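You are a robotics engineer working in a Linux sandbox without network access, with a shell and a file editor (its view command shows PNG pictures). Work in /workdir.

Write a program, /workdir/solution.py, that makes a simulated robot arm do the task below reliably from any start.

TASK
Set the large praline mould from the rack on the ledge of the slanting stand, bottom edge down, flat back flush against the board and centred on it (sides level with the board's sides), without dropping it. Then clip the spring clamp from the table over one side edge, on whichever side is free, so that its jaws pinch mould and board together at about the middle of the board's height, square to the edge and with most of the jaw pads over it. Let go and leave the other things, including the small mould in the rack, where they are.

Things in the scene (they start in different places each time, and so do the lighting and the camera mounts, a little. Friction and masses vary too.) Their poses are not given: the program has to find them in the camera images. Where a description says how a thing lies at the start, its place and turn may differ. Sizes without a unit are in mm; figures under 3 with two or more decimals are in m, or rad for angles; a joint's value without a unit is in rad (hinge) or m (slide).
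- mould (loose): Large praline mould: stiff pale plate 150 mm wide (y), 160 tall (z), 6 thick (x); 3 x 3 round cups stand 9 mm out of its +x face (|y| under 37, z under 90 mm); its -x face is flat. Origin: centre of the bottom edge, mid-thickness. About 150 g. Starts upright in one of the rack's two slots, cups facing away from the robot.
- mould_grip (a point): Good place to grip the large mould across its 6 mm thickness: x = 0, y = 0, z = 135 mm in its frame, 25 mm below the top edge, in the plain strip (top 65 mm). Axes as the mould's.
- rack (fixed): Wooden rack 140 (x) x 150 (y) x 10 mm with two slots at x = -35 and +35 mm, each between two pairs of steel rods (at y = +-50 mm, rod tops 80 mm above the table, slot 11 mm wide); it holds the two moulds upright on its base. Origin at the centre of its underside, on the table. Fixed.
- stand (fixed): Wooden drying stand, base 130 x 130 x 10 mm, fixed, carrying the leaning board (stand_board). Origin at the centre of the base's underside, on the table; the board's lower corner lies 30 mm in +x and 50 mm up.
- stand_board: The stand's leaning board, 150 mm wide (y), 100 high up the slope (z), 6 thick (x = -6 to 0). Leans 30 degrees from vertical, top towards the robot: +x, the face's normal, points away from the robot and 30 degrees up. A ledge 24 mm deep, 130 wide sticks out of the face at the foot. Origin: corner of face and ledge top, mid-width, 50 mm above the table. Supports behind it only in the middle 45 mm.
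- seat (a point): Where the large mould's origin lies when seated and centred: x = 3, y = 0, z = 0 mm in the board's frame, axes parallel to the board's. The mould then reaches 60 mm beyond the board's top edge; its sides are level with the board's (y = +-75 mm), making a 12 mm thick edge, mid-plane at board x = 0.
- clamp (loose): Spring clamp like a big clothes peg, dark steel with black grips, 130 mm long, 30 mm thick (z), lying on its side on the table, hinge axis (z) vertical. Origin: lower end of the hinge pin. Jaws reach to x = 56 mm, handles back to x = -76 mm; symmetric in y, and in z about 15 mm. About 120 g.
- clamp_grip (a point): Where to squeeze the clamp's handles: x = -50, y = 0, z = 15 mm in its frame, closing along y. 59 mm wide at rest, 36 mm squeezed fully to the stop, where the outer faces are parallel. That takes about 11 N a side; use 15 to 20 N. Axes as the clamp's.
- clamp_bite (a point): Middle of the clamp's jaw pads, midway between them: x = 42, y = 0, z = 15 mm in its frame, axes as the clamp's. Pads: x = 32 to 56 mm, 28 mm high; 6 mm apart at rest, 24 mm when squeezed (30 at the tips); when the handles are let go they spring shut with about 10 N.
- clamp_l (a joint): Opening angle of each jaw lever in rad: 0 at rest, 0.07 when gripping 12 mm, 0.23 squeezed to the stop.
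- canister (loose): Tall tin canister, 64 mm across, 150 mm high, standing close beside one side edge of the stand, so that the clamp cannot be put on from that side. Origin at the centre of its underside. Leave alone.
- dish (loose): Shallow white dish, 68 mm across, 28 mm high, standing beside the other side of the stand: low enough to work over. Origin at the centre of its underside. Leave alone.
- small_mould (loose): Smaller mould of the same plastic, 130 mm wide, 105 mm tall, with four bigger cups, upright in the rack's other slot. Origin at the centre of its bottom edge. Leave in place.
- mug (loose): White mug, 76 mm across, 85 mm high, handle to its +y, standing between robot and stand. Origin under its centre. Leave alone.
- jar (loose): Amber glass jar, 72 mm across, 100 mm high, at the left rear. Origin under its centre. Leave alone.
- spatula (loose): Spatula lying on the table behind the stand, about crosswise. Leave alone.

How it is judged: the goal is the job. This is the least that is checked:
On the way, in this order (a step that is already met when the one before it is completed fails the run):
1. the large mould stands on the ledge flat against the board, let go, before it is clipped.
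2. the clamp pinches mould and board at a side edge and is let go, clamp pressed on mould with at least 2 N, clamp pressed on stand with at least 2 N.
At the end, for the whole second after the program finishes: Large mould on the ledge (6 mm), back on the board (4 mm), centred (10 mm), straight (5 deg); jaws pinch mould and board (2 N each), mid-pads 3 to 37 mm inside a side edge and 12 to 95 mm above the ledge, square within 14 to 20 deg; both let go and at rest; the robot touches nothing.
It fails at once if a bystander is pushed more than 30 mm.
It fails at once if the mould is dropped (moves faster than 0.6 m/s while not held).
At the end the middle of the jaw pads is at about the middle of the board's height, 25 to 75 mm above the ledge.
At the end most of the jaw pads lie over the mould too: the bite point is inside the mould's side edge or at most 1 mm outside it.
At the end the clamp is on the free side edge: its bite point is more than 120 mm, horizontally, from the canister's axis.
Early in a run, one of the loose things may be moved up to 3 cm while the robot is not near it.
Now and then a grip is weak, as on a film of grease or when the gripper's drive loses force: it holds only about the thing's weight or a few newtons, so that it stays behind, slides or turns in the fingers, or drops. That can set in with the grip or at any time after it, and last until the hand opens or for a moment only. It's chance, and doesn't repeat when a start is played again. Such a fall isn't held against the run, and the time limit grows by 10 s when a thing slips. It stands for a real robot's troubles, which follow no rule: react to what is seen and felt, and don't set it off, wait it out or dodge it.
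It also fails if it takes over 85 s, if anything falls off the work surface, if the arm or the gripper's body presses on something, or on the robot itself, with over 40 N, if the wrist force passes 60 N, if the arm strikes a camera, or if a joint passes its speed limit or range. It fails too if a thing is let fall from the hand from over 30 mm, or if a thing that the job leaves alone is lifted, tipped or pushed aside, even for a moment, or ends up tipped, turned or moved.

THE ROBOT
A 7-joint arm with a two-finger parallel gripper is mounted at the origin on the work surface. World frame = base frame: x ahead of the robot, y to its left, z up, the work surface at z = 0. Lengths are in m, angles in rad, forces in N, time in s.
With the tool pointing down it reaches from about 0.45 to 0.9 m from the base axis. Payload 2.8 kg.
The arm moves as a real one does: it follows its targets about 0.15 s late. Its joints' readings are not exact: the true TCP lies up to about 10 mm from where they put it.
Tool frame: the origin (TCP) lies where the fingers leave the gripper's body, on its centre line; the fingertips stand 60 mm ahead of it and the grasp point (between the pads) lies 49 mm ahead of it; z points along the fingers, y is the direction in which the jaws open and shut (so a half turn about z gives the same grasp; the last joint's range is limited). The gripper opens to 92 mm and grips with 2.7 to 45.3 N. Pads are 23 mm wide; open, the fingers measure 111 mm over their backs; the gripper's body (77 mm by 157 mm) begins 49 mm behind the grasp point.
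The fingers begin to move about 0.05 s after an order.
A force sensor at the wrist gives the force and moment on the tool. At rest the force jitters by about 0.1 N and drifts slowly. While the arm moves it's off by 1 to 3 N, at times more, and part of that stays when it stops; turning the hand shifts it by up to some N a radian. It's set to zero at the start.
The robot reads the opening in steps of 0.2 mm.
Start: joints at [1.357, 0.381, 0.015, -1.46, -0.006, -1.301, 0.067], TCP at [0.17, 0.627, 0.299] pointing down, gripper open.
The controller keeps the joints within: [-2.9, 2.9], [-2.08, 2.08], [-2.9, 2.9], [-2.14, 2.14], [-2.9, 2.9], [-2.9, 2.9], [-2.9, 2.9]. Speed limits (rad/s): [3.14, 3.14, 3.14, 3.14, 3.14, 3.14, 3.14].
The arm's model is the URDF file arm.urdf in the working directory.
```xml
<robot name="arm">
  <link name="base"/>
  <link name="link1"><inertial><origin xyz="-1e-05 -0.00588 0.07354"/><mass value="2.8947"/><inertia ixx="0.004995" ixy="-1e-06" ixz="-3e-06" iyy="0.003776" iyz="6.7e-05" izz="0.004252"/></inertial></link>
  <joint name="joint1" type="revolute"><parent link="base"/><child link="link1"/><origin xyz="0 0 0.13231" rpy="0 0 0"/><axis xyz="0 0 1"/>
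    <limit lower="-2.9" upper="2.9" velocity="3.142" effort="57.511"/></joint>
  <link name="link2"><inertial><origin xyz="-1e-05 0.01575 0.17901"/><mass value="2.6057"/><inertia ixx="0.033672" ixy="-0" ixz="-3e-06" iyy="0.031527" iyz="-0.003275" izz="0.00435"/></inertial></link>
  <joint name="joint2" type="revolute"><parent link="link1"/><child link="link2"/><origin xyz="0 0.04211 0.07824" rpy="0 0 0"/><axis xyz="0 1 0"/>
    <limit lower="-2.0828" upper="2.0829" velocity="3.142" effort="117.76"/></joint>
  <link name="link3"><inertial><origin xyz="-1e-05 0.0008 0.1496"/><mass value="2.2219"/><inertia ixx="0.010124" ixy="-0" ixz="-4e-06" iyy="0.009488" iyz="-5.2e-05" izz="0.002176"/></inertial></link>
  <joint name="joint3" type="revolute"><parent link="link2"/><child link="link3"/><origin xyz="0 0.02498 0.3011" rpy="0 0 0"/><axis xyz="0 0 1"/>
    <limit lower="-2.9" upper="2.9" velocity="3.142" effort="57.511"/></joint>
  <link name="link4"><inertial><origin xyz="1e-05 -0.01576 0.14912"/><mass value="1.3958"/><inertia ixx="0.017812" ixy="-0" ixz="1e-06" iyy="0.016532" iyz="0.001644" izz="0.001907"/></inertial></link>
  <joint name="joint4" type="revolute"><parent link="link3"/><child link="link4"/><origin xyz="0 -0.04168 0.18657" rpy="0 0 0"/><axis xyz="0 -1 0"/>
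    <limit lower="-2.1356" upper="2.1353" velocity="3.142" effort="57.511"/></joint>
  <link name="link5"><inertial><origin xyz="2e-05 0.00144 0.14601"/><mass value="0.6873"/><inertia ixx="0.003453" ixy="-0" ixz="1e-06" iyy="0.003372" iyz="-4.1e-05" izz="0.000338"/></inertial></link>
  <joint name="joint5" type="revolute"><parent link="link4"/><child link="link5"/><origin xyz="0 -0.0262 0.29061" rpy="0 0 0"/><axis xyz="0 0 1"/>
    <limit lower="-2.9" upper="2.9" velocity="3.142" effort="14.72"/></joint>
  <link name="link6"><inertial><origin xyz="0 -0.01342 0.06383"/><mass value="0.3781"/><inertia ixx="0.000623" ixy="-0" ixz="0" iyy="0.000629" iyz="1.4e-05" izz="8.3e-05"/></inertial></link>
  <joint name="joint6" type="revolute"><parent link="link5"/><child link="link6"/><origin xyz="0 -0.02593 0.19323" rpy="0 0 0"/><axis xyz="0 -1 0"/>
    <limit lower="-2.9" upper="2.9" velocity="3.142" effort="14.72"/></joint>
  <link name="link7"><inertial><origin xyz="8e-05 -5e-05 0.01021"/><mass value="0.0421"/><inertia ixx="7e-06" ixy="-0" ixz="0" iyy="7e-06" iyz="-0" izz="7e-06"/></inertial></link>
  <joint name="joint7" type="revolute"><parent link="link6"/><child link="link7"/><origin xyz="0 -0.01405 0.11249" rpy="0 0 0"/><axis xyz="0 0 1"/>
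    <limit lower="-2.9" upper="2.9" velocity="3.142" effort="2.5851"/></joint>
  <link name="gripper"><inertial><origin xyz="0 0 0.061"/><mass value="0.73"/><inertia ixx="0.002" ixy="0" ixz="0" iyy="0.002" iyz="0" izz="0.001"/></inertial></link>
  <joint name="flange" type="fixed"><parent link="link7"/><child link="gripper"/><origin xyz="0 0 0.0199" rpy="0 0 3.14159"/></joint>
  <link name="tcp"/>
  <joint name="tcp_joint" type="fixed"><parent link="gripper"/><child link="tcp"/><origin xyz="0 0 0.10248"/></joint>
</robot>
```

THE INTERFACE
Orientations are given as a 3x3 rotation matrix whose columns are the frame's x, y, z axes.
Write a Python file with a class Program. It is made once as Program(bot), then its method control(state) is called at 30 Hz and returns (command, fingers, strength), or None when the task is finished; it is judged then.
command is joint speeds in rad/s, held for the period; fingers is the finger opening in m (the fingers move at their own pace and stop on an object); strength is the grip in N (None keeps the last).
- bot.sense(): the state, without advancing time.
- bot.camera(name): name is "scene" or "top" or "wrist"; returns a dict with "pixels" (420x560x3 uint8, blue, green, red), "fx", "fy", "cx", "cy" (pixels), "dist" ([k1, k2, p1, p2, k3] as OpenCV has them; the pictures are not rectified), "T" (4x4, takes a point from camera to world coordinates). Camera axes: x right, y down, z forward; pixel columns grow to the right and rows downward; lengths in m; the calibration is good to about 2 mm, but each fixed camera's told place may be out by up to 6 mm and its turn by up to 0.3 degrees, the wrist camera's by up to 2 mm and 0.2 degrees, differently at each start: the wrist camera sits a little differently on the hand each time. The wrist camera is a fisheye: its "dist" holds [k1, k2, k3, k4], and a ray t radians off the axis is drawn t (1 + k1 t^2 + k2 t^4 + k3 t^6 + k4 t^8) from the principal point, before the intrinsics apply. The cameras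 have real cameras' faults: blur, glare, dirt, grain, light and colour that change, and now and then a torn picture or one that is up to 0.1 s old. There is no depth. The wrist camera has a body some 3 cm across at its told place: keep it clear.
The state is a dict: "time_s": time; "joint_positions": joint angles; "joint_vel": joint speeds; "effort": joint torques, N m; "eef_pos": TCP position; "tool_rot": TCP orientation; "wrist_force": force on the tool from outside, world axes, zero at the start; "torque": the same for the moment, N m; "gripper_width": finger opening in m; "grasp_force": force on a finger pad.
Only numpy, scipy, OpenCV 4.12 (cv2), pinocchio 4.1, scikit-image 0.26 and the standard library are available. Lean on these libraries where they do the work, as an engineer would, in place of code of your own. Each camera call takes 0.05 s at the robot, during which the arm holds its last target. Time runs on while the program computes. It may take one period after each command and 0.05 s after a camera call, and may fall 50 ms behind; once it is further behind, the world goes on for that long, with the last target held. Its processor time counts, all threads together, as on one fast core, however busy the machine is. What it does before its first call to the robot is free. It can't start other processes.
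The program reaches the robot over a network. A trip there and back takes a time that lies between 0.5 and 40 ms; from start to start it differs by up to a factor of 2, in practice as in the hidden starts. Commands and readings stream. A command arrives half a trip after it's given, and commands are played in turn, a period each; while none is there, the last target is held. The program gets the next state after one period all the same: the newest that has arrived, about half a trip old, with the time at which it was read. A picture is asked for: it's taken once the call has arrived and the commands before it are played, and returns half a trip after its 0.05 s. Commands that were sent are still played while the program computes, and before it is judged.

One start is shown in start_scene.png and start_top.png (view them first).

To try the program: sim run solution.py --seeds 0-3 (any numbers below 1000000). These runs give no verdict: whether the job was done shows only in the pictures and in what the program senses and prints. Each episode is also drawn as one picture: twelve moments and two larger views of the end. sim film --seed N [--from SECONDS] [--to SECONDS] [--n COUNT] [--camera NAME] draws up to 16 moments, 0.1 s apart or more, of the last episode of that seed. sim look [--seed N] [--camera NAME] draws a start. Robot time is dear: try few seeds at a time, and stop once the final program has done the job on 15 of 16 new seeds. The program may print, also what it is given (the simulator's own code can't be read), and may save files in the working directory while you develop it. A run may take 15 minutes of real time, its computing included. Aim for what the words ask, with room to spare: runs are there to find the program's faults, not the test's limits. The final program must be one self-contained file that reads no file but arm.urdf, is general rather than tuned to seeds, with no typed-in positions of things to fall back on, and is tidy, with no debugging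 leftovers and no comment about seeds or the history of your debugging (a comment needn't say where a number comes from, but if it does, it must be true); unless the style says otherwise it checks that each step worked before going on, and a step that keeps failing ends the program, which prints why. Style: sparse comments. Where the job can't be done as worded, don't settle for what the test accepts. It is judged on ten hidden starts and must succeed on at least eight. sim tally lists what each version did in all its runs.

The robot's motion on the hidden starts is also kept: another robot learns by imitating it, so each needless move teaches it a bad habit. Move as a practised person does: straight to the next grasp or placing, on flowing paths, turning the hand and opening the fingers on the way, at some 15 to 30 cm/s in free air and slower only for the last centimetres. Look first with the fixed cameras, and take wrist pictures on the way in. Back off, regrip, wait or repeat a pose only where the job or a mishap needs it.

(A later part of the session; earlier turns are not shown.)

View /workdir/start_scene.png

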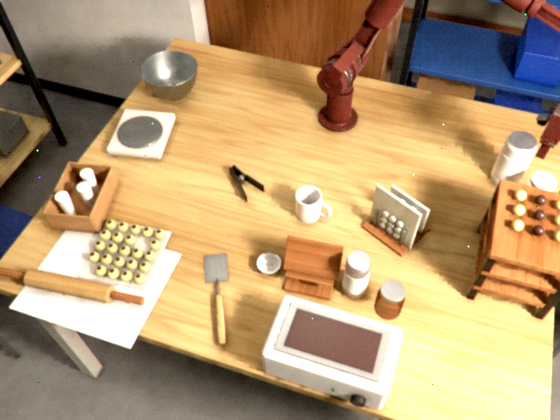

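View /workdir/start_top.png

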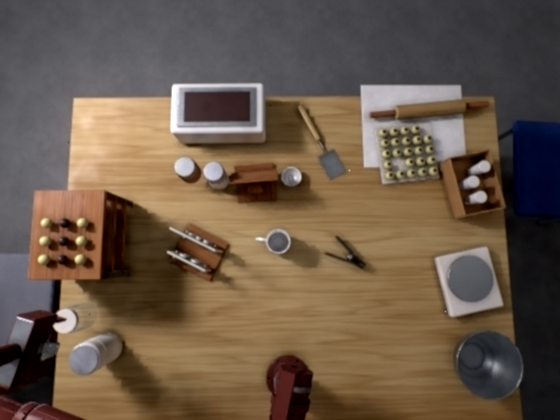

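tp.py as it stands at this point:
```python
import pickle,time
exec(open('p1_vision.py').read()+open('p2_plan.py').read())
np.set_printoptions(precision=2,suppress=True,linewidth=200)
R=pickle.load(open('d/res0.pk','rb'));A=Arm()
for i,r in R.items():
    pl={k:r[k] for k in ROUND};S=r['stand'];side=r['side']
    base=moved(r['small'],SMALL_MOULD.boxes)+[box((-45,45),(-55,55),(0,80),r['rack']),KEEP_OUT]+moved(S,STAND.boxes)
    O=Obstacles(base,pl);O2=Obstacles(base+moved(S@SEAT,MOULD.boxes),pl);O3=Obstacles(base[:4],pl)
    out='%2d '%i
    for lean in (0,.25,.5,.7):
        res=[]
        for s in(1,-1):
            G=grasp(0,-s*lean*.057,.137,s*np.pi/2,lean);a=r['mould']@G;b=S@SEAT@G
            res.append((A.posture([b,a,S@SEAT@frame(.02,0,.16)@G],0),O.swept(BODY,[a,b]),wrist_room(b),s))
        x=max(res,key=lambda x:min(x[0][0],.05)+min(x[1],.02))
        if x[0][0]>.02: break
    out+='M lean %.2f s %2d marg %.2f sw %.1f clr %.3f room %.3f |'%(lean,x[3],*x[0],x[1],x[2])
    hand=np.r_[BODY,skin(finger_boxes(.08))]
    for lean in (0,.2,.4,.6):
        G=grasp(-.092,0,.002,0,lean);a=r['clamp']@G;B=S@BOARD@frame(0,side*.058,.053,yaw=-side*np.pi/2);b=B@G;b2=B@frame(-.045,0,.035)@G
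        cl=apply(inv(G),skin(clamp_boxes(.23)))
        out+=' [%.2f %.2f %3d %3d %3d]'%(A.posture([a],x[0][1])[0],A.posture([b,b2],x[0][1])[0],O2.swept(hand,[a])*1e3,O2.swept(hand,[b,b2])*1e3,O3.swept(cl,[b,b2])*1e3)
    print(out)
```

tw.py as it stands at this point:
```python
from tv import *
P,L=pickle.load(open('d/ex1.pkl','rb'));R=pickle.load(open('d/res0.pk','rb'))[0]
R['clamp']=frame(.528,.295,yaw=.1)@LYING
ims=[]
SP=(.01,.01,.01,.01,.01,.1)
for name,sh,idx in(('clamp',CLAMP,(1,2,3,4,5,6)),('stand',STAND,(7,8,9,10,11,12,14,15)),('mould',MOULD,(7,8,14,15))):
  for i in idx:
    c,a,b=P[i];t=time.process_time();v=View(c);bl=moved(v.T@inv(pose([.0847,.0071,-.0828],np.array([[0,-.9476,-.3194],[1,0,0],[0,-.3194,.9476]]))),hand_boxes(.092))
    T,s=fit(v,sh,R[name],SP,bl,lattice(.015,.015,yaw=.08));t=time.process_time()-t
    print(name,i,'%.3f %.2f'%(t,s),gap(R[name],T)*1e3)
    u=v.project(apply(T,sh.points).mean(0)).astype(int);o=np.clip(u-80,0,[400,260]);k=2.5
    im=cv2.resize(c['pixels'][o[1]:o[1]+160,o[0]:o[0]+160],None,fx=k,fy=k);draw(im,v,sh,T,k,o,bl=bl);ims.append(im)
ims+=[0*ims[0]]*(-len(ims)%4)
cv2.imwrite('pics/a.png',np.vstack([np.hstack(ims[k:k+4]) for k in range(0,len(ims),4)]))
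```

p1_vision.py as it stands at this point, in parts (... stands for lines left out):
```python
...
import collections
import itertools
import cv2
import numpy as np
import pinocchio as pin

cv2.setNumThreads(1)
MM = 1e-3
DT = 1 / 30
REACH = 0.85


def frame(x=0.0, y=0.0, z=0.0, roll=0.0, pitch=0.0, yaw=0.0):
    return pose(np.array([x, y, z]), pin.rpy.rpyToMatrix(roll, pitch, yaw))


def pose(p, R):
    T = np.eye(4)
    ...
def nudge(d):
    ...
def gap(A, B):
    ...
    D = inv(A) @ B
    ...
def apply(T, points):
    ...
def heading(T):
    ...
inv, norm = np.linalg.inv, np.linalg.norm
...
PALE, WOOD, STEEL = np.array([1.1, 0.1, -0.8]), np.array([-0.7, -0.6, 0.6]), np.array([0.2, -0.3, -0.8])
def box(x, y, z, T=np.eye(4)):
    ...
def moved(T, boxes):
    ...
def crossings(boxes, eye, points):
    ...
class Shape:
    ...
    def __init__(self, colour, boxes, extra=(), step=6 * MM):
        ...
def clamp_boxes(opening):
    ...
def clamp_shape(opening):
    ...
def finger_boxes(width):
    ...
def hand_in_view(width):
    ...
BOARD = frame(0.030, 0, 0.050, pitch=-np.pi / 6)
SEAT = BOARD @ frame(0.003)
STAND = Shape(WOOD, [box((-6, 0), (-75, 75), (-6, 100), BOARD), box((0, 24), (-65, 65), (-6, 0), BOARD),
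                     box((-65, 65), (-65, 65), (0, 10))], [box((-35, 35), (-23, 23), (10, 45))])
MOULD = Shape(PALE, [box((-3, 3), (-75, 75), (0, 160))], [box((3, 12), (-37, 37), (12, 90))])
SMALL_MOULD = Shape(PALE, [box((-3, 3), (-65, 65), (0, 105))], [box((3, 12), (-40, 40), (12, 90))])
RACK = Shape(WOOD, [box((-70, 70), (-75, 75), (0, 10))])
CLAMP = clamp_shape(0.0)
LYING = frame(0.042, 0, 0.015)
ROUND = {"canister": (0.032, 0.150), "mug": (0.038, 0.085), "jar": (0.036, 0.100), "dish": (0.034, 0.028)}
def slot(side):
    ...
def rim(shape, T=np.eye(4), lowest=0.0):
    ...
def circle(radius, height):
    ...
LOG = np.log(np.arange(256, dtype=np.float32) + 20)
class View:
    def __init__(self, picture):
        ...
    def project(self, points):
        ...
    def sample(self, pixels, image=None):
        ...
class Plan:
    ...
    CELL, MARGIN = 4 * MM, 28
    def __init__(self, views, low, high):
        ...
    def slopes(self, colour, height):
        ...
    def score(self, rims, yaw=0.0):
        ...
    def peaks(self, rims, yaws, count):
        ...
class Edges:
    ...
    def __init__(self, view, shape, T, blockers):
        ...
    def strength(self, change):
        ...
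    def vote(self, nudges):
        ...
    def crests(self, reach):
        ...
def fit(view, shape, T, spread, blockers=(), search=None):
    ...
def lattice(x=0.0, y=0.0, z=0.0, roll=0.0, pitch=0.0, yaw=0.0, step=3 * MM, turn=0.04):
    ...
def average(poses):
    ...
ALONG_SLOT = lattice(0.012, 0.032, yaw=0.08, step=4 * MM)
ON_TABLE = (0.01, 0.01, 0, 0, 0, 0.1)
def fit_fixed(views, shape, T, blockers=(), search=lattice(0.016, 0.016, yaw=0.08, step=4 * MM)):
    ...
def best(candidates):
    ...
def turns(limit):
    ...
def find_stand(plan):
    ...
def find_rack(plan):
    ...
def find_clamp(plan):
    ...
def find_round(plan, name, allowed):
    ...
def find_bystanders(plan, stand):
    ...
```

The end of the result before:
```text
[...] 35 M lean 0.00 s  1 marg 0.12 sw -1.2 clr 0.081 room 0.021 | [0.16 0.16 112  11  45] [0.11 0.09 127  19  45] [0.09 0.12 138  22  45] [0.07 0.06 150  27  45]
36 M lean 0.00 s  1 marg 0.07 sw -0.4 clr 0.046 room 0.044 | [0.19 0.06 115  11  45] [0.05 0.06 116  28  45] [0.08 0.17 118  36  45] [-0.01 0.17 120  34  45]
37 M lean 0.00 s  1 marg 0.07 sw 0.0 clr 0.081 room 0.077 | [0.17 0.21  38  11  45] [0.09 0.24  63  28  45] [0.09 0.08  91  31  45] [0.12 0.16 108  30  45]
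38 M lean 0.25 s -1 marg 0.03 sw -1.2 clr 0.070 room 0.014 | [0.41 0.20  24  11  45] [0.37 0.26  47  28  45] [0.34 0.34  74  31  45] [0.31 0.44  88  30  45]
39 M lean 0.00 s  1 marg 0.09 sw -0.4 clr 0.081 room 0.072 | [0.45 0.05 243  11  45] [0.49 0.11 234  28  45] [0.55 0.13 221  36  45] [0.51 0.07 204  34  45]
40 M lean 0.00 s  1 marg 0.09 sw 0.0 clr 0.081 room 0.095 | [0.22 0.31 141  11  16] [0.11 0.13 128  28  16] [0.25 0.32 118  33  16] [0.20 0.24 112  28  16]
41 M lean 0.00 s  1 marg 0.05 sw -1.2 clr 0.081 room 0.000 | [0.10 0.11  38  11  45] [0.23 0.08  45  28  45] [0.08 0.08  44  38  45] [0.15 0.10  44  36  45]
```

```bash
cd /workdir; sim run ex1.py --seeds 0 >/dev/null; sim film --seed 0 --from 7.2 --to 9.3 --n 2 --camera scene; sim film --seed 0 --from 15.6 --to 25.4 --n 4
```

```text
picture: /workdir/pics/part_0_0.png
picture: /workdir/pics/part_1_0.png
```

View /workdir/pics/part_0_0.png

View /workdir/pics/part_1_0.png

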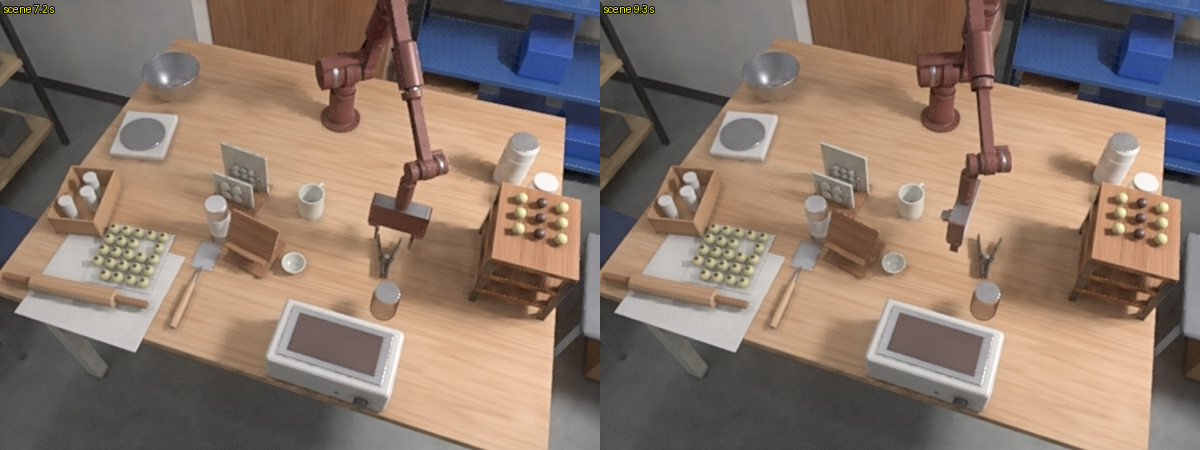

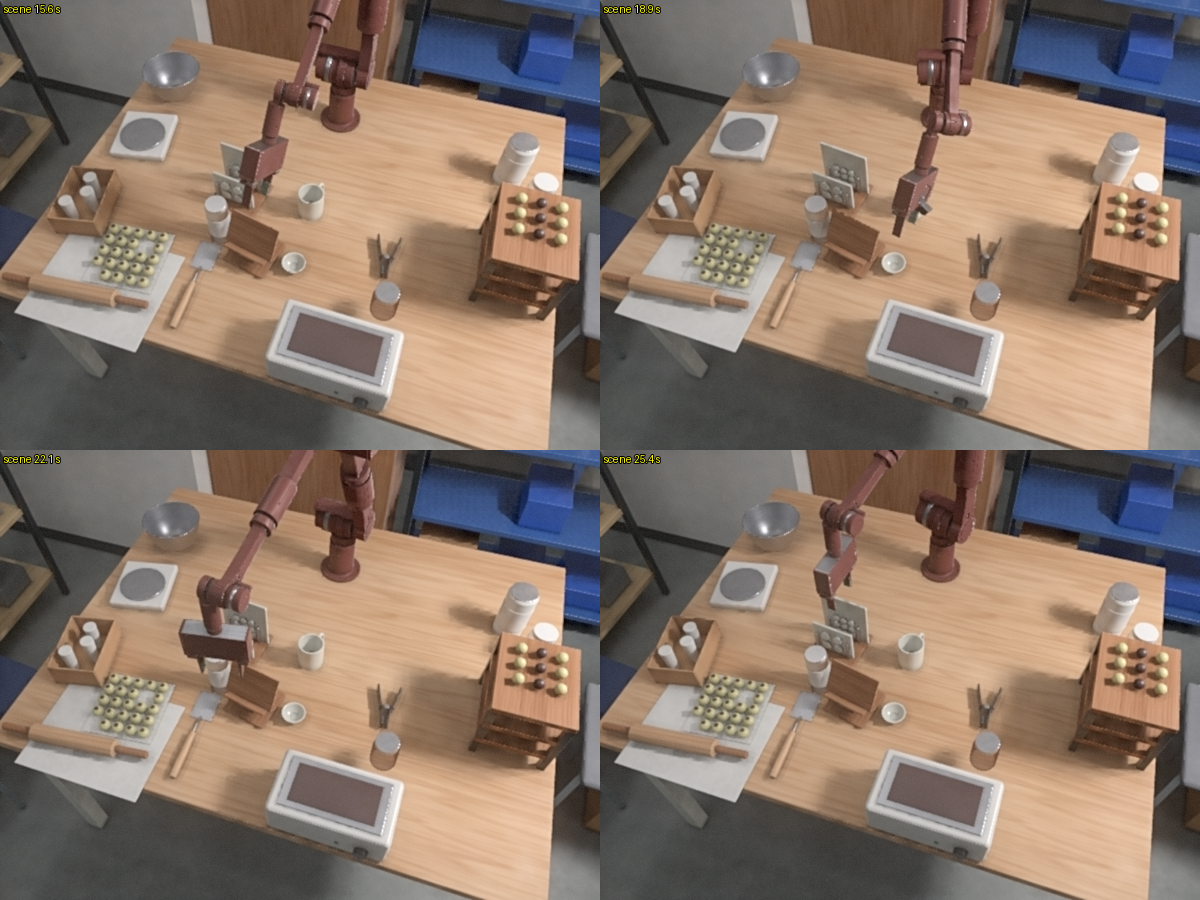

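```bash
cd /workdir; export OMP_NUM_THREADS=1 OPENBLAS_NUM_THREADS=1
cat >> p2_plan.py <<'E'

def cheapest(options, *costs):
    """The (penalty, option) whose penalty plus costs is least; later costs are only worked out when they can matter."""
    lowest, choice = np.inf, None
    for total, option in sorted(options, key=lambda o: o[0]):
        for cost in costs:
            if total < lowest:
                total += cost(option)
        if total < lowest:
            lowest, choice = total, option
    return lowest, choice


def back(T, distance):
    return T @ frame(z=-distance)


ABOVE_SEAT = frame(0.016, 0, 0.150)
BITE_DEPTH = 0.018
SQUEEZED = 0.23
OPEN_CLAMP, SET_CLAMP = clamp_shape(SQUEEZED), clamp_shape(0.07)
CLAMP_SKIN, MOULD_SKIN = skin(clamp_boxes(SQUEEZED)), skin(MOULD.boxes[:1])
HAND = np.r_[BODY, skin(finger_boxes(0.08))]

E
cat > p3_job.py <<'E'

# ---------------------------------------------------------------- the job

FAST, NEAR, SLOW, FEEL = 0.28, 0.12, 0.05, 0.015
TURN_RATE, JOINT_RATE = 2.0, 2.7
BLEND = np.hanning(13)[1:-1] / np.hanning(13).sum()
SEEN_CLOSE = (0.01, 0.01, 0.008, 0.006, 0.006, 0.1)


class Mishap(Exception):
    """A step went wrong and may be tried again."""


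class Stuck(Exception):
    """The job cannot go on."""


class Tracker:
    """A thing's pose as the wrist camera sees it, from the last few good pictures."""

    def __init__(self, shape, T, spread, search, least=0.4):
        self.shape, self.T, self.spread, self.search, self.least = shape, T, spread, search, least
        self.start, self.fits = T, []

    def update(self, view, blockers, base=np.eye(4)):
        T, score = fit(view, self.shape, base @ self.T, self.spread, blockers, self.search)
        if score > self.least:
            self.fits.append(inv(base) @ T)
            self.T = self.fits[-1] if len(self.fits) < 3 or self.sure() else average(self.fits[-3:])

    def sure(self):
        return len(self.fits) > 1 and any(
            (np.abs(gap(T, self.fits[-1])[:3]) < [0.002, 0.0025, 0.005]).all() for T in self.fits[-3:-1])


class Program:
    def __init__(self, bot):
        self.bot, self.arm = bot, Arm()
        self.state = bot.sense()
        self.q = HOME.copy()
        self.aim = coordinates(self.arm.forward(self.q))
        self.trail = collections.deque([self.aim] * len(BLEND), len(BLEND))
        self.swivel, self.fingers, self.strength = 0.0, 0.092, 20.0
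        self.forces = collections.deque(maxlen=4)
        self.holding = None
        self.steps = self.job()

    def control(self, state):
        self.state = state
        self.forces.append(state["wrist_force"])
        try:
            next(self.steps)
        except StopIteration:
            return None
        except Stuck as reason:
            print("Stopped:", reason)
            return None
        self.trail.append(self.aim.copy())
        T, q = tool_pose(BLEND @ self.trail), self.q
        q = q + self.arm.step(q, T, self.swivel, self.swivel_rate() * DT)
        q = q + self.arm.step(q, T, self.swivel, 0.0)
        speeds = (q - self.q) / DT
        speeds /= max(1.0, np.abs(speeds).max() / JOINT_RATE)
        self.q = self.q + speeds * DT
        return speeds, self.fingers, self.strength

    # ---- moving

    def swivel_rate(self):
        """The elbow swings only while the hand travels."""
        pace = norm((self.trail[-1] - self.trail[0])[[0, 1, 2, 5]] * [1, 1, 1, 0.1]) / (DT * len(BLEND))
        return min(4 * pace, 0.8, 2.5 * abs(self.swivel - self.q[2]))

    def tool(self):
        return pose(self.state["eef_pos"], self.state["tool_rot"])

    def tick(self):
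        yield
        if self.holding:
            name, low, high = self.holding
            if not low < self.state["gripper_width"] < high:
                self.holding = None
                raise Mishap(f"the {name} slipped")

    def wait(self, seconds):
        for _ in range(round(seconds / DT)):
            yield from self.tick()

    def slide(self, goal, speed):
        """Runs the aim straight to the goal; the blend in control() rounds the corners between such runs."""
        start = self.aim.copy()
        change = goal - start
        count = max(1, round(max(norm(change[:3]) / speed, norm(change[3:]) / TURN_RATE) / DT))
        for i in range(1, count + 1):
            self.aim = start + change * i / count
            yield from self.tick()

    def go(self, T, speed):
        yield from self.slide(coordinates(T, self.aim[5]), speed)

    def halt(self, T):
        self.aim = coordinates(T, self.aim[5])
        self.trail.extend([self.aim.copy()] * len(BLEND))

    def force(self):
        return np.mean(self.forces, axis=0)

    def press(self, T, speed, direction, newtons, zero):
        """Moves to T unless resisted along `direction` first; returns whether it was."""
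        for _ in itertools.chain(self.go(T, speed), self.wait(0.4)):
            yield
            if (zero - self.state["wrist_force"]) @ direction > newtons < 2 * (zero - self.force()) @ direction:
                self.halt(self.tool())
                return True
        return False

    def travel(self, T, onward, points, obstacles, floor=0.0):
        """Carries `points` (tool frame) to T by the lowest clear arc, set up to reach the `onward` poses too."""
        margin, self.swivel = self.arm.posture([T] + onward, self.swivel)
        if margin < -0.02:
            raise Stuck("the arm cannot reach")
        q = self.arm.solve(T, self.swivel)[0]
        start = self.aim.copy()
        swing = np.arctan2(T[1, 3], T[0, 3]) - np.arctan2(start[1], start[0])
        goal = coordinates(T, start[5] + swing - (q[6] - self.q[6]))

        def corners(option):
            height, inset = option
            path = np.array([start, start + inset * (goal - start), goal - inset * (goal - start), goal])
            path[1:3, 2] = np.maximum(path[1:3, 2], height)
            if inset < 0.1:
                path[1, 3:], path[2, 3:] = start[3:], goal[3:]
            return path

        def crowding(option):
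            path = corners(option)
            poses = [tool_pose(a + u * (b - a)) for a, b, n in zip(path, path[1:], (2, 7, 2))
                     for u in (np.arange(n) + 0.5) / n]
            return 3 * shortfall(obstacles.swept(points, poses), wanted) + 3 * shortfall(
                min(map(wrist_room, poses)) + 0.02, 0.015)

        wanted = np.clip(obstacles.swept(points, [tool_pose(start), T]) - 0.003, 0.005, 0.035)
        lowest = max(floor, min(start[2], goal[2]))
        options = [(rise + 0.04 * (inset < 0.1), (lowest + rise, inset))
                   for rise in np.arange(0, 0.2, 0.035) for inset in (0.25, 0.0)]
        for corner in corners(cheapest(options, crowding)[1])[1:]:
            if norm(corner - self.aim) > 1e-3:
                yield from self.slide(corner, FAST)

    def close(self, strength, name, low, high):
        self.fingers, self.strength = 0.0, strength
        widths = collections.deque(maxlen=4)
        for i in range(60):
            yield
            widths.append(self.state["gripper_width"])
            if i > 6 and np.ptp(widths) < 0.0005:
                break
        if not low < widths[-1] < high:
            raise Mishap(f"the grip on the {name} failed")
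        self.holding = name, low, high

    def open(self, width):
        self.holding, self.fingers = None, width
        for _ in range(45):
            yield
            if self.state["gripper_width"] > width - 0.012:
                return

    # ---- looking

    def fixed_views(self, count):
        views = []
        for name in ("top", "scene"):
            pictures = [self.bot.camera(name) for _ in range(count)]
            views.append(View(dict(pictures[0], pixels=np.sort([p["pixels"] for p in pictures], axis=0)[count // 2])))
        return views

    def wrist_view(self):
        """A wrist picture, the tool's pose in it, and the hand as it blocks the view."""
        view = View(self.bot.camera("wrist"))
        tool = view.T @ inv(self.mount)
        return view, tool, moved(tool, hand_in_view(self.state["gripper_width"]))

    def survey(self):
        self.mount = inv(self.tool()) @ self.bot.camera("wrist")["T"]
        for _ in range(3):
            plan = Plan(self.fixed_views(3), *TABLE)
            a, self.stand = find_stand(plan)
            b, self.rack, self.mould, self.small = find_rack(plan)
            c, self.side, self.places = find_bystanders(plan, self.stand)
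            if a > 0.41 and b > 0.48 and c > 0.12:
                self.first_plan = plan
                return
        raise Stuck("the stand, the rack or the free side could not be made out")

    def obstacles(self, *boxes):
        fixed = moved(self.stand, STAND.boxes) + [KEEP_OUT, box((-45, 45), (-55, 55), (0, 80), self.rack)]
        return Obstacles(fixed + moved(self.small, SMALL_MOULD.boxes) + list(boxes), self.places)

    def canister(self):
        return [box((-30, 30), (-30, 30), (0, 152), frame(*self.places["canister"], yaw=heading(self.stand)))]

    def close_in(self, goal, stages, look, trackers, what):
        """Follows goal(stage) through the (stage, speed) list, with a picture at each, until the trackers agree."""
        for stage, speed in stages:
            yield from self.go(goal(stage), speed)
            look()
        for _ in range(5):
            if all(t.sure() for t in trackers):
                return
            yield from self.go(goal(stages[-1][0]), SLOW)
            yield from self.wait(0.12)
            look()
        raise Mishap(f"the wrist camera could not make out the {what}")

    def reach_cost(self, poses):
        if min(map(wrist_room, poses)) > 0.05:
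            return 0.0
        return 2 * shortfall(min(self.arm.solve(T, -1.2)[1] for T in poses), 0.05)

    # ---- the mould

    def mould_grasp(self):
        seat, obstacles = self.stand @ SEAT, self.obstacles()
        options = [(lean + 0.1 * (s < 0), grasp(0, -s * 0.057 * lean, 0.135 + 0.008 * lean, s * np.pi / 2, lean))
                   for s in (1, -1) for lean in (0, 0.2, 0.4, 0.55, 0.7)]
        return cheapest(options, lambda G: 3 * shortfall(obstacles.swept(BODY, [self.mould @ G, seat @ G]), 0.02),
                        lambda G: self.reach_cost([self.mould @ G, seat @ G, seat @ ABOVE_SEAT @ G]))[1]

    def pick_mould(self, floor):
        G = self.mould_grasp()
        top = frame(z=0.135)
        mould = Tracker(Shape(PALE, moved(inv(top), MOULD.boxes[:1]), moved(inv(top), MOULD.boxes[1:])),
                        self.mould @ top, (0.01, 0.01, 0.006, 0.006, 0.02, 0.1), lattice(0.015, 0.036, yaw=0.04))

        def goal(height):
            return frame(z=height) @ mould.T @ inv(top) @ G

        def look():
            view, _, hand = self.wrist_view()
            mould.update(view, hand + moved(self.small, SMALL_MOULD.boxes))

        self.fingers = 0.05
        yield from self.travel(goal(0.13), [goal(0), self.stand @ SEAT @ G], HAND,
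                               self.obstacles(*moved(self.mould, MOULD.boxes)), floor)
        yield from self.close_in(goal, [(0.1, NEAR), (0.072, NEAR), (0.048, NEAR)], look, [mould], "mould")
        self.mould = mould.T @ inv(top)
        yield from self.go(goal(0.012), NEAR)
        self.fingers = 0.03
        yield from self.go(goal(0), SLOW)
        yield from self.wait(0.25)
        yield from self.close(40.0, "mould", 0.004, 0.010)
        return inv(self.tool()) @ self.mould

    def place_mould(self, held):
        stand = Tracker(STAND, self.stand, SEEN_CLOSE, lattice(0.015, 0.015, yaw=0.04))

        def goal(offset):
            return stand.T @ SEAT @ offset @ inv(held)

        def look():
            view, tool, hand = self.wrist_view()
            stand.update(view, hand + moved(tool @ held, MOULD.boxes) + self.canister())

        start = tool_pose(self.aim)
        yield from self.go(frame(z=0.015) @ start, 0.08)
        yield from self.go(frame(z=0.125) @ start, 0.22)
        yield from self.travel(goal(ABOVE_SEAT), [goal(np.eye(4))], np.r_[BODY, apply(held, MOULD_SKIN)], self.obstacles())
        stages = [(frame(0.015, 0, 0.135), 0.08), (frame(0.013, 0, 0.11), NEAR), (frame(0.011, 0, 0.075), NEAR),
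                  (frame(0.008, 0, 0.04), NEAR)]
        yield from self.close_in(goal, stages, look, [stand], "stand")
        self.stand = stand.T
        yield from self.go(goal(frame(0.003, 0, 0.016)), 0.08)
        yield from self.go(goal(frame(0.002, 0, 0.008)), 0.03)
        board = self.stand @ BOARD
        if not (yield from self.press(goal(frame(0.001, 0, -0.012)), FEEL, -board[:3, 2], 3.0, self.force())):
            raise Mishap("the mould did not meet the ledge")
        self.note("ledge", gap(self.stand @ SEAT, self.tool() @ held))
        yield from self.wait(0.1)
        hit = yield from self.press(frame(*-0.004 * board[:3, 0]) @ tool_pose(self.aim), FEEL, -board[:3, 0], 1.5, self.force())
        self.note("board", hit, gap(self.stand @ SEAT, self.tool() @ held))
        self.mould = self.stand @ SEAT
        yield from self.open(0.045)

    # ---- the clamp

    def clamp_plan(self, clamp):
        """Chooses the grasp, and the poses (board frame) where the clamp enters and ends."""
        obstacles = self.obstacles(*moved(self.mould, MOULD.boxes))
        others = Obstacles([KEEP_OUT] + moved(self.small, SMALL_MOULD.boxes), self.places)
        board = self.stand @ BOARD
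        options = []
        for lean, x, z, height, rise in itertools.product(
                (0.2, 0.1, 0.0, 0.35, 0.5, 0.65), (-0.092, -0.082, -0.102), (0.001, 0.006), (0.051, 0.063), (0.03, 0.075)):
            end = frame(0, self.side * (0.075 - BITE_DEPTH), height, yaw=-self.side * np.pi / 2)
            penalty = 0.5 * abs(lean - 0.2) + 0.15 * (x != -0.092) + 0.1 * (z > 0.002) + 0.2 * (height > 0.06) + 0.05 * (rise > 0.05)
            options.append((penalty, ((x, 0, z + 0.006 * lean, 0, lean), end @ frame(-0.044, 0, rise), end)))
        known = {}

        def pick_cost(option):
            if option[0] not in known:
                T = clamp @ grasp(*option[0])
                known[option[0]] = 2 * shortfall(obstacles.swept(HAND, [T, back(T, 0.03)]), 0.018) + self.reach_cost([T])
            return known[option[0]]

        def hand_cost(option):
            return 2 * shortfall(obstacles.swept(HAND, [board @ T @ grasp(*option[0]) for T in option[1:]]), 0.018)

        def clamp_cost(option):
            return 2 * shortfall(others.swept(CLAMP_SKIN, [board @ T for T in option[1:]]), 0.018)

        cost, (G, entry, end) = cheapest(options, pick_cost, clamp_cost, hand_cost,
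                                         lambda o: self.reach_cost([board @ T @ grasp(*o[0]) for T in o[1:]]))
        self.note("plan", cost, G, end[2, 3], entry[2, 3])
        return grasp(*G), entry, end

    def pick_clamp(self, clamp, G):
        clamp = Tracker(CLAMP, clamp, SEEN_CLOSE, lattice(0.033, 0.033, yaw=0.08))

        def goal(height):
            return frame(z=height) @ clamp.T @ G

        def look():
            view, _, hand = self.wrist_view()
            clamp.update(view, hand)
            if clamp.fits:
                clamp.search = lattice(0.012, 0.012, yaw=0.04)

        self.fingers = 0.086
        yield from self.travel(goal(0.14), [goal(0)], HAND, self.obstacles(*moved(self.mould, MOULD.boxes)))
        yield from self.close_in(goal, [(0.11, NEAR), (0.08, NEAR), (0.05, NEAR)], look, [clamp], "clamp")
        yield from self.go(goal(0.012), NEAR)
        yield from self.go(goal(0), SLOW)
        yield from self.wait(0.25)
        yield from self.close(20.0, "clamp", 0.031, 0.042)
        return inv(self.tool()) @ clamp.T

    def clip(self, held, entry, end):
        stand = Tracker(STAND, self.stand, SEEN_CLOSE, lattice(0.012, 0.012, yaw=0.04))
        clamp = Tracker(OPEN_CLAMP, held, (0.004, 0.002, 0.003, 0.01, 0.06, 0.015), lattice(0.006, pitch=0.08), 0.3)

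        def goal(offset):
            return stand.T @ BOARD @ offset @ inv(clamp.T)

        def look():
            view, tool, hand = self.wrist_view()
            clamp.update(view, hand, tool)
            stand.update(view, hand + moved(tool @ clamp.T, OPEN_CLAMP.boxes) + moved(self.mould, MOULD.boxes) + self.canister())

        yield from self.go(frame(z=0.015) @ tool_pose(self.aim), 0.1)
        yield from self.go(frame(z=0.07) @ tool_pose(self.aim), FAST)
        view, tool, hand = self.wrist_view()
        clamp.update(view, hand, tool)
        yield from self.travel(goal(entry @ frame(-0.012, 0, 0.075)), [goal(end)], np.r_[HAND, apply(held, CLAMP_SKIN)],
                               self.obstacles(*moved(self.mould, MOULD.boxes)))
        stages = [(entry @ frame(-0.008, 0, 0.05), NEAR), (entry @ frame(-0.004, 0, 0.025), NEAR), (entry, 0.1)]
        yield from self.close_in(goal, stages, look, [stand, clamp], "board's edge")
        self.stand = stand.T
        yield from self.go(goal(average([entry, end])), 0.07)
        yield from self.go(goal(end), SLOW)
        yield from self.wait(0.35)
        look()
        self.note("end", gap(stand.T @ BOARD @ end, self.tool() @ clamp.T), self.force())
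        yield from self.open(0.08)

    def note(self, *what):
        pass

    def job(self):
        self.survey()
        try:
            held = yield from self.pick_mould(0.37)
            yield from self.place_mould(held)
            clamp = find_clamp(self.first_plan)[1]
            G, entry, end = self.clamp_plan(clamp)
            yield from self.go(back(tool_pose(self.aim), 0.07), 0.2)
            held = yield from self.pick_clamp(clamp, G)
            yield from self.clip(held, entry, end)
            yield from self.go(back(tool_pose(self.aim), 0.08), 0.15)
            yield from self.wait(0.4)
            self.wrist_view()
        except Mishap as reason:
            print(reason)
            yield from self.wait(0.5)
E
sed -i 's/^REACH = 0.85/REACH = 0.85\nTABLE = (0.25, -0.55), (0.85, 0.55)/' p1_vision.py
cat > wrap.py <<'E'

import pickle, time
np.set_printoptions(precision=1,suppress=True,linewidth=200)
_P=Program; _fit=fit; LOGS=dict(pics=[],fits=[],st=[])
class Bot:
    def __init__(s,b): s.b=b
    def sense(s): return s.b.sense()
    def camera(s,n):
        c=s.b.camera(n); LOGS['pics'].append((n,LOGS['st'][-1][0]['time_s'] if LOGS['st'] else 0,c)); return c
def fit(view,shape,T,spread,blockers=(),search=None):
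    R,sc=_fit(view,shape,T,spread,blockers,search)
    if len(view.dist)==4: LOGS['fits'].append((len(LOGS['pics'])-1,shape.__dict__,T,R,sc,spread,list(blockers),search))
    return R,sc
class Program(_P):
    def __init__(s,bot): _P.__init__(s,Bot(bot))
    def note(s,*a): print('%.1f'%s.state['time_s'],*[x*1e3 if isinstance(x,np.ndarray) and len(x)==6 else np.round(x,3).tolist() if isinstance(x,(float,tuple)) else x for x in a])
    def control(s,st):
        t=time.process_time()
        try: r=_P.control(s,st)
        except Exception:
            import traceback; print(traceback.format_exc()); r=None
        LOGS['st'].append((st,s.q.copy(),s.aim.copy(),s.fingers,time.process_time()-t,s.holding))
        if r is None:
            nm='d/r%d.pkl'%int(abs([c for n,_,c in LOGS['pics'] if n=='top'][0]['T'][0,3]*1e7)); print(nm)
            LOGS['mount']=s.mount;LOGS['stand']=s.stand
            pickle.dump(LOGS,open(nm,'wb'))
        return r
E
cat > run.sh <<'E'
#!/bin/bash
cat p1_vision.py p2_plan.py p3_job.py wrap.py > dev.py
sim run dev.py --seeds $1 > out.txt; python3 - <<'P'
import re,os
t=open('out.txt').read()
for b in re.split(r'\n(?=seed \d+: )',t):
    m=re.search(r'd/r\d+\.pkl',b)
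    if m and os.path.exists(m[0]): os.rename(m[0],'d/run%s.pkl'%re.match(r'seed (\d+)',b)[1])
print(re.sub(r' *d/r\d+\.pkl\n|  printed:\n| \(forces smoothed[^)]*\)','',t))
P
E
cat > an.py <<'E'
import pickle,sys
exec(open('p1_vision.py').read()+open('p2_plan.py').read())
np.set_printoptions(precision=1,suppress=True,linewidth=200)
def load(s): return pickle.load(open(f'd/run{s}.pkl','rb'))
def shp(d): s=Shape.__new__(Shape);s.__dict__=d;return s
if __name__=='__main__':
    L=load(sys.argv[1]);ims={};t0,t1=(map(float,sys.argv[2:4]) if len(sys.argv)>2 else (0,99));k=1.5
    for i,(n,t,c) in enumerate(L['pics']):
        if n=='wrist' and t0<t<t1:
            ims[i]=cv2.resize(c['pixels'][50:330,150:410],None,fx=k,fy=k);cv2.putText(ims[i],'%d %.1f'%(i,t),(5,20),0,.7,(255,0,0),2)
    for i,d,T0,T,sc,sp,bl,se in L['fits']:
        if i not in ims: continue
        c=L['pics'][i][2];print(i,'%.1f'%L['pics'][i][1],'nb',len(d['boxes']),'%.2f'%sc,gap(T0,T)*1e3,T[:3,3]*1e3)
        e=Edges(View(c),shp(d),T,bl)
        for p,o in zip(e.pixels,e.outline): cv2.circle(ims[i],tuple(np.int32((p-[150,50]+.5)*k-.5)),1,(0,200,0) if o else (255,0,255),-1)
    ims=list(ims.values());ims+=[0*ims[0]]*(-len(ims)%4)
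    cv2.imwrite('pics/a.png',np.vstack([np.hstack(ims[j:j+4]) for j in range(0,len(ims),4)]))
E
chmod +x run.sh; ./run.sh 1; python3 an.py 1
```

View /workdir/pics/a.png

```text
seed 1: ran (8.92 s, 0.58 s of it while the program computed)
  peaks: {'wrist_N': 1.88, 'joint_speed': 0.23}
    the mould slipped
seed 1 drawn, picture: /workdir/pics/film_47_1.png
1 run

7 4.7 nb 2 0.71 [ 1.9 -5.7  1.5 -0.2 -9.5  5.1] [ 569.4 -264.9  146.5]
8 5.0 nb 2 0.78 [ 1.5  1.  -1.4 -0.6 -4.2  6.1] [ 571.  -264.2  145.1]
9 5.3 nb 2 0.79 [-1.7 -1.3  2.9  0.2  3.6 -0.9] [ 569.1 -265.2  148. ]
```

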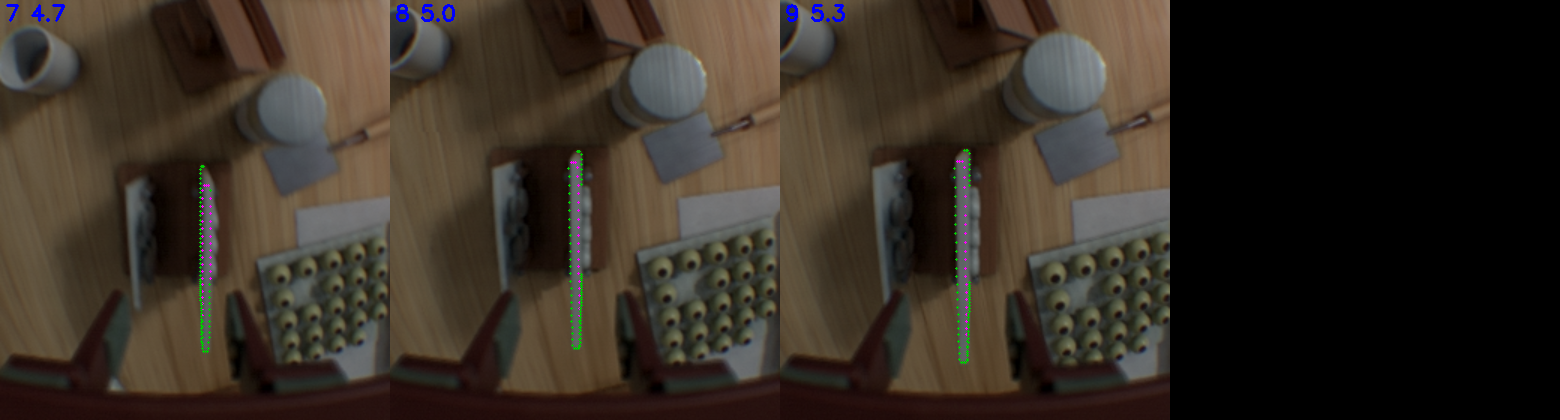

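```bash
cd /workdir; cat > sg.py <<'E'
from an import *
L=load(sys.argv[1]);t0,t1=map(float,sys.argv[2:4]);A=Arm();step=int(sys.argv[4]) if len(sys.argv)>4 else 2
for st,q,aim,f,dt,h in L['st'][::step]:
    if t0<st['time_s']<t1: print('%.2f'%st['time_s'],st['eef_pos']*1e3,'lag',(A.forward(q)[:3,3]-st['eef_pos'])*1e3,'w %.1f g %.1f'%(st['gripper_width']*1e3,st['grasp_force']),st['wrist_force'],st['torque']*10,'%.0f'%(dt*1e3))
E
python3 sg.py 1 5.5 9
```

View /workdir/pics/film_47_1.png

```text
5.54 [ 568.9 -265.   259.9] lag [  1.    0.7 -21.9] w 50.0 g 0.0 [1.1 0.3 0.9] [-0.1 -0.  -0.1] 0
5.61 [ 568.9 -265.5  252.7] lag [  0.8   1.  -23. ] w 50.0 g 0.0 [-0.   0.6  0. ] [-0.1  0.   0. ] 1
5.67 [ 569.2 -265.   244.6] lag [  0.1   0.2 -23.1] w 50.0 g 0.0 [0.6 0.7 0.2] [ 0.1 -0.1  0. ] 0
5.74 [ 569.3 -264.6  236.4] lag [ -0.3  -0.4 -22.1] w 45.8 g 0.0 [0.  0.8 0.3] [ 0.  -0.1 -0. ] 0
5.81 [ 569.4 -264.3  228.2] lag [ -0.6  -0.8 -19.8] w 34.8 g 0.0 [-0.1 -0.  -0.3] [-0.1  0.1 -0.1] 0
5.88 [ 569.3 -264.2  220.5] lag [ -0.6  -0.9 -16.4] w 31.1 g 0.0 [ 0.1  0.4 -0. ] [ 0.  -0.   0.1] 0
5.94 [ 569.1 -264.2  213.7] lag [ -0.5  -0.9 -13. ] w 30.4 g 0.0 [-0.1  0.4 -0.2] [ 0.  0. -0.] 0
6.01 [ 569.  -264.4  208.3] lag [-0.3 -0.8 -9.8] w 30.1 g 0.0 [-0.1  0.3  0.1] [0. 0. 0.] 0
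6.08 [ 568.9 -264.5  204.1] lag [-0.3 -0.7 -6.8] w 30.1 g 0.0 [ 0.7 -0.1  0.6] [ 0.  -0.  -0.1] 0
6.14 [ 568.9 -264.5  201.1] lag [-0.3 -0.6 -4.1] w 29.9 g 0.0 [ 0.2  0.6 -0.1] [-0.1  0.   0.1] 0
6.21 [ 568.9 -264.6  199.1] lag [-0.3 -0.5 -2.1] w 29.6 g 0.0 [-0.2  0.5  0.2] [0.  0.  0.1] 0
6.28 [ 568.9 -264.7  198. ] lag [-0.3 -0.5 -1. ] w 19.6 g 0.0 [-0.2  0.5  0.2] [ 0.  -0.   0.1] 1
6.34 [ 569.1 -264.8  197.6] lag [-0.4 -0.4 -0.6] w 6.1 g 3.7 [-0.6  0.2 -0.1] [-0.   0.2  0. ] 0
6.41 [ 569.2 -264.8  197.6] lag [-0.5 -0.4 -0.6] w 5.9 g 40.0 [-0.2  0.4  0.6] [ 0.2 -0.   0.2] 0
6.47 [ 569.2 -264.8  197.6] lag [-0.5 -0.4 -0.4] w 5.9 g 40.0 [-0.   0.5  0.8] [ 0.2 -0.   0. ] 0
6.54 [ 569.2 -264.8  197.5] lag [-0.5 -0.4  0.6] w 5.9 g 30.0 [-0.1  0.5  0.9] [ 0.  -0.1 -0.4] 0
6.61 [ 569.2 -264.8  197.5] lag [-0.5 -0.4  3.1] w 5.9 g 13.1 [0.  0.6 1.1] [ 0.3 -0.1 -0.6] 0
6.67 [ 569.2 -264.8  197.5] lag [-0.5 -0.3  7.4] w 5.9 g 12.5 [0.  0.6 1.2] [ 0.3 -0.4 -0.6] 0
6.74 [ 569.2 -264.8  197.5] lag [-0.5 -0.3 14.2] w 5.9 g 12.4 [0.  0.4 0.9] [ 0.2 -0.1 -0.6] 0
6.81 [ 568.1 -264.3  198.5] lag [ 0.6 -0.9 23. ] w 5.9 g 12.4 [ 0.7  0.9 -2.3] [-0.2 -2.3 -1. ] 0
6.88 [ 568.2 -264.2  203.7] lag [ 0.5 -0.9 30.6] w 5.9 g 12.4 [ 1.7  0.2 -1.4] [-0.4 -2.3 -0.5] 0
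6.94 [ 568.3 -264.2  212.1] lag [ 0.4 -0.9 36.5] w 5.9 g 12.4 [ 0.5  0.8 -1. ] [-0.1 -1.3 -0.5] 0
7.01 [ 568.3 -264.4  223.3] lag [ 0.4 -0.8 40.1] w 5.9 g 12.4 [-0.3  0.1 -1.5] [ 0.  -0.1 -0.2] 0
7.08 [ 568.3 -264.6  236.2] lag [ 0.3 -0.6 41.8] w 4.4 g 0.0 [0.1 0.5 0.2] [-0.  -0.   0.1] 0
7.14 [ 568.4 -264.7  250.6] lag [ 0.3 -0.5 41.6] w 1.0 g 0.0 [0.1 1.2 0.3] [-0.   0.   0.1] 0
7.21 [ 568.4 -264.7  265.1] lag [ 0.2 -0.4 38.8] w 0.5 g 0.0 [-0.4  0.2 -0.4] [-0. -0. -0.] 0
7.28 [ 568.4 -264.7  279.4] lag [ 0.2 -0.4 31.9] w 0.5 g 0.0 [ 0.6 -0.6 -0.1] [-0.  -0.1 -0. ] 0
7.34 [ 568.3 -264.7  292.4] lag [ 0.3 -0.4 21.8] w 0.5 g 0.0 [-0.4  0.   0.8] [ 0.  -0.  -0.1] 0
7.41 [ 568.3 -264.7  302.6] lag [ 0.4 -0.4 12.1] w 0.5 g 0.0 [-0.2 -0.2  1.1] [-0. -0. -0.] 0
7.47 [ 568.3 -264.7  308.9] lag [ 0.3 -0.4  5.7] w 0.5 g 0.0 [0.1 0.3 1.2] [-0.1  0.   0. ] 1
7.54 [ 568.4 -264.7  312. ] lag [ 0.3 -0.5  2.6] w 0.5 g 0.0 [-0.2  0.4  0.6] [ 0.   0.1 -0.1] 0
7.61 [ 568.4 -264.7  313.2] lag [ 0.3 -0.5  1.4] w 0.5 g 0.0 [0.2 0.5 0.1] [-0. -0. -0.] 0
```

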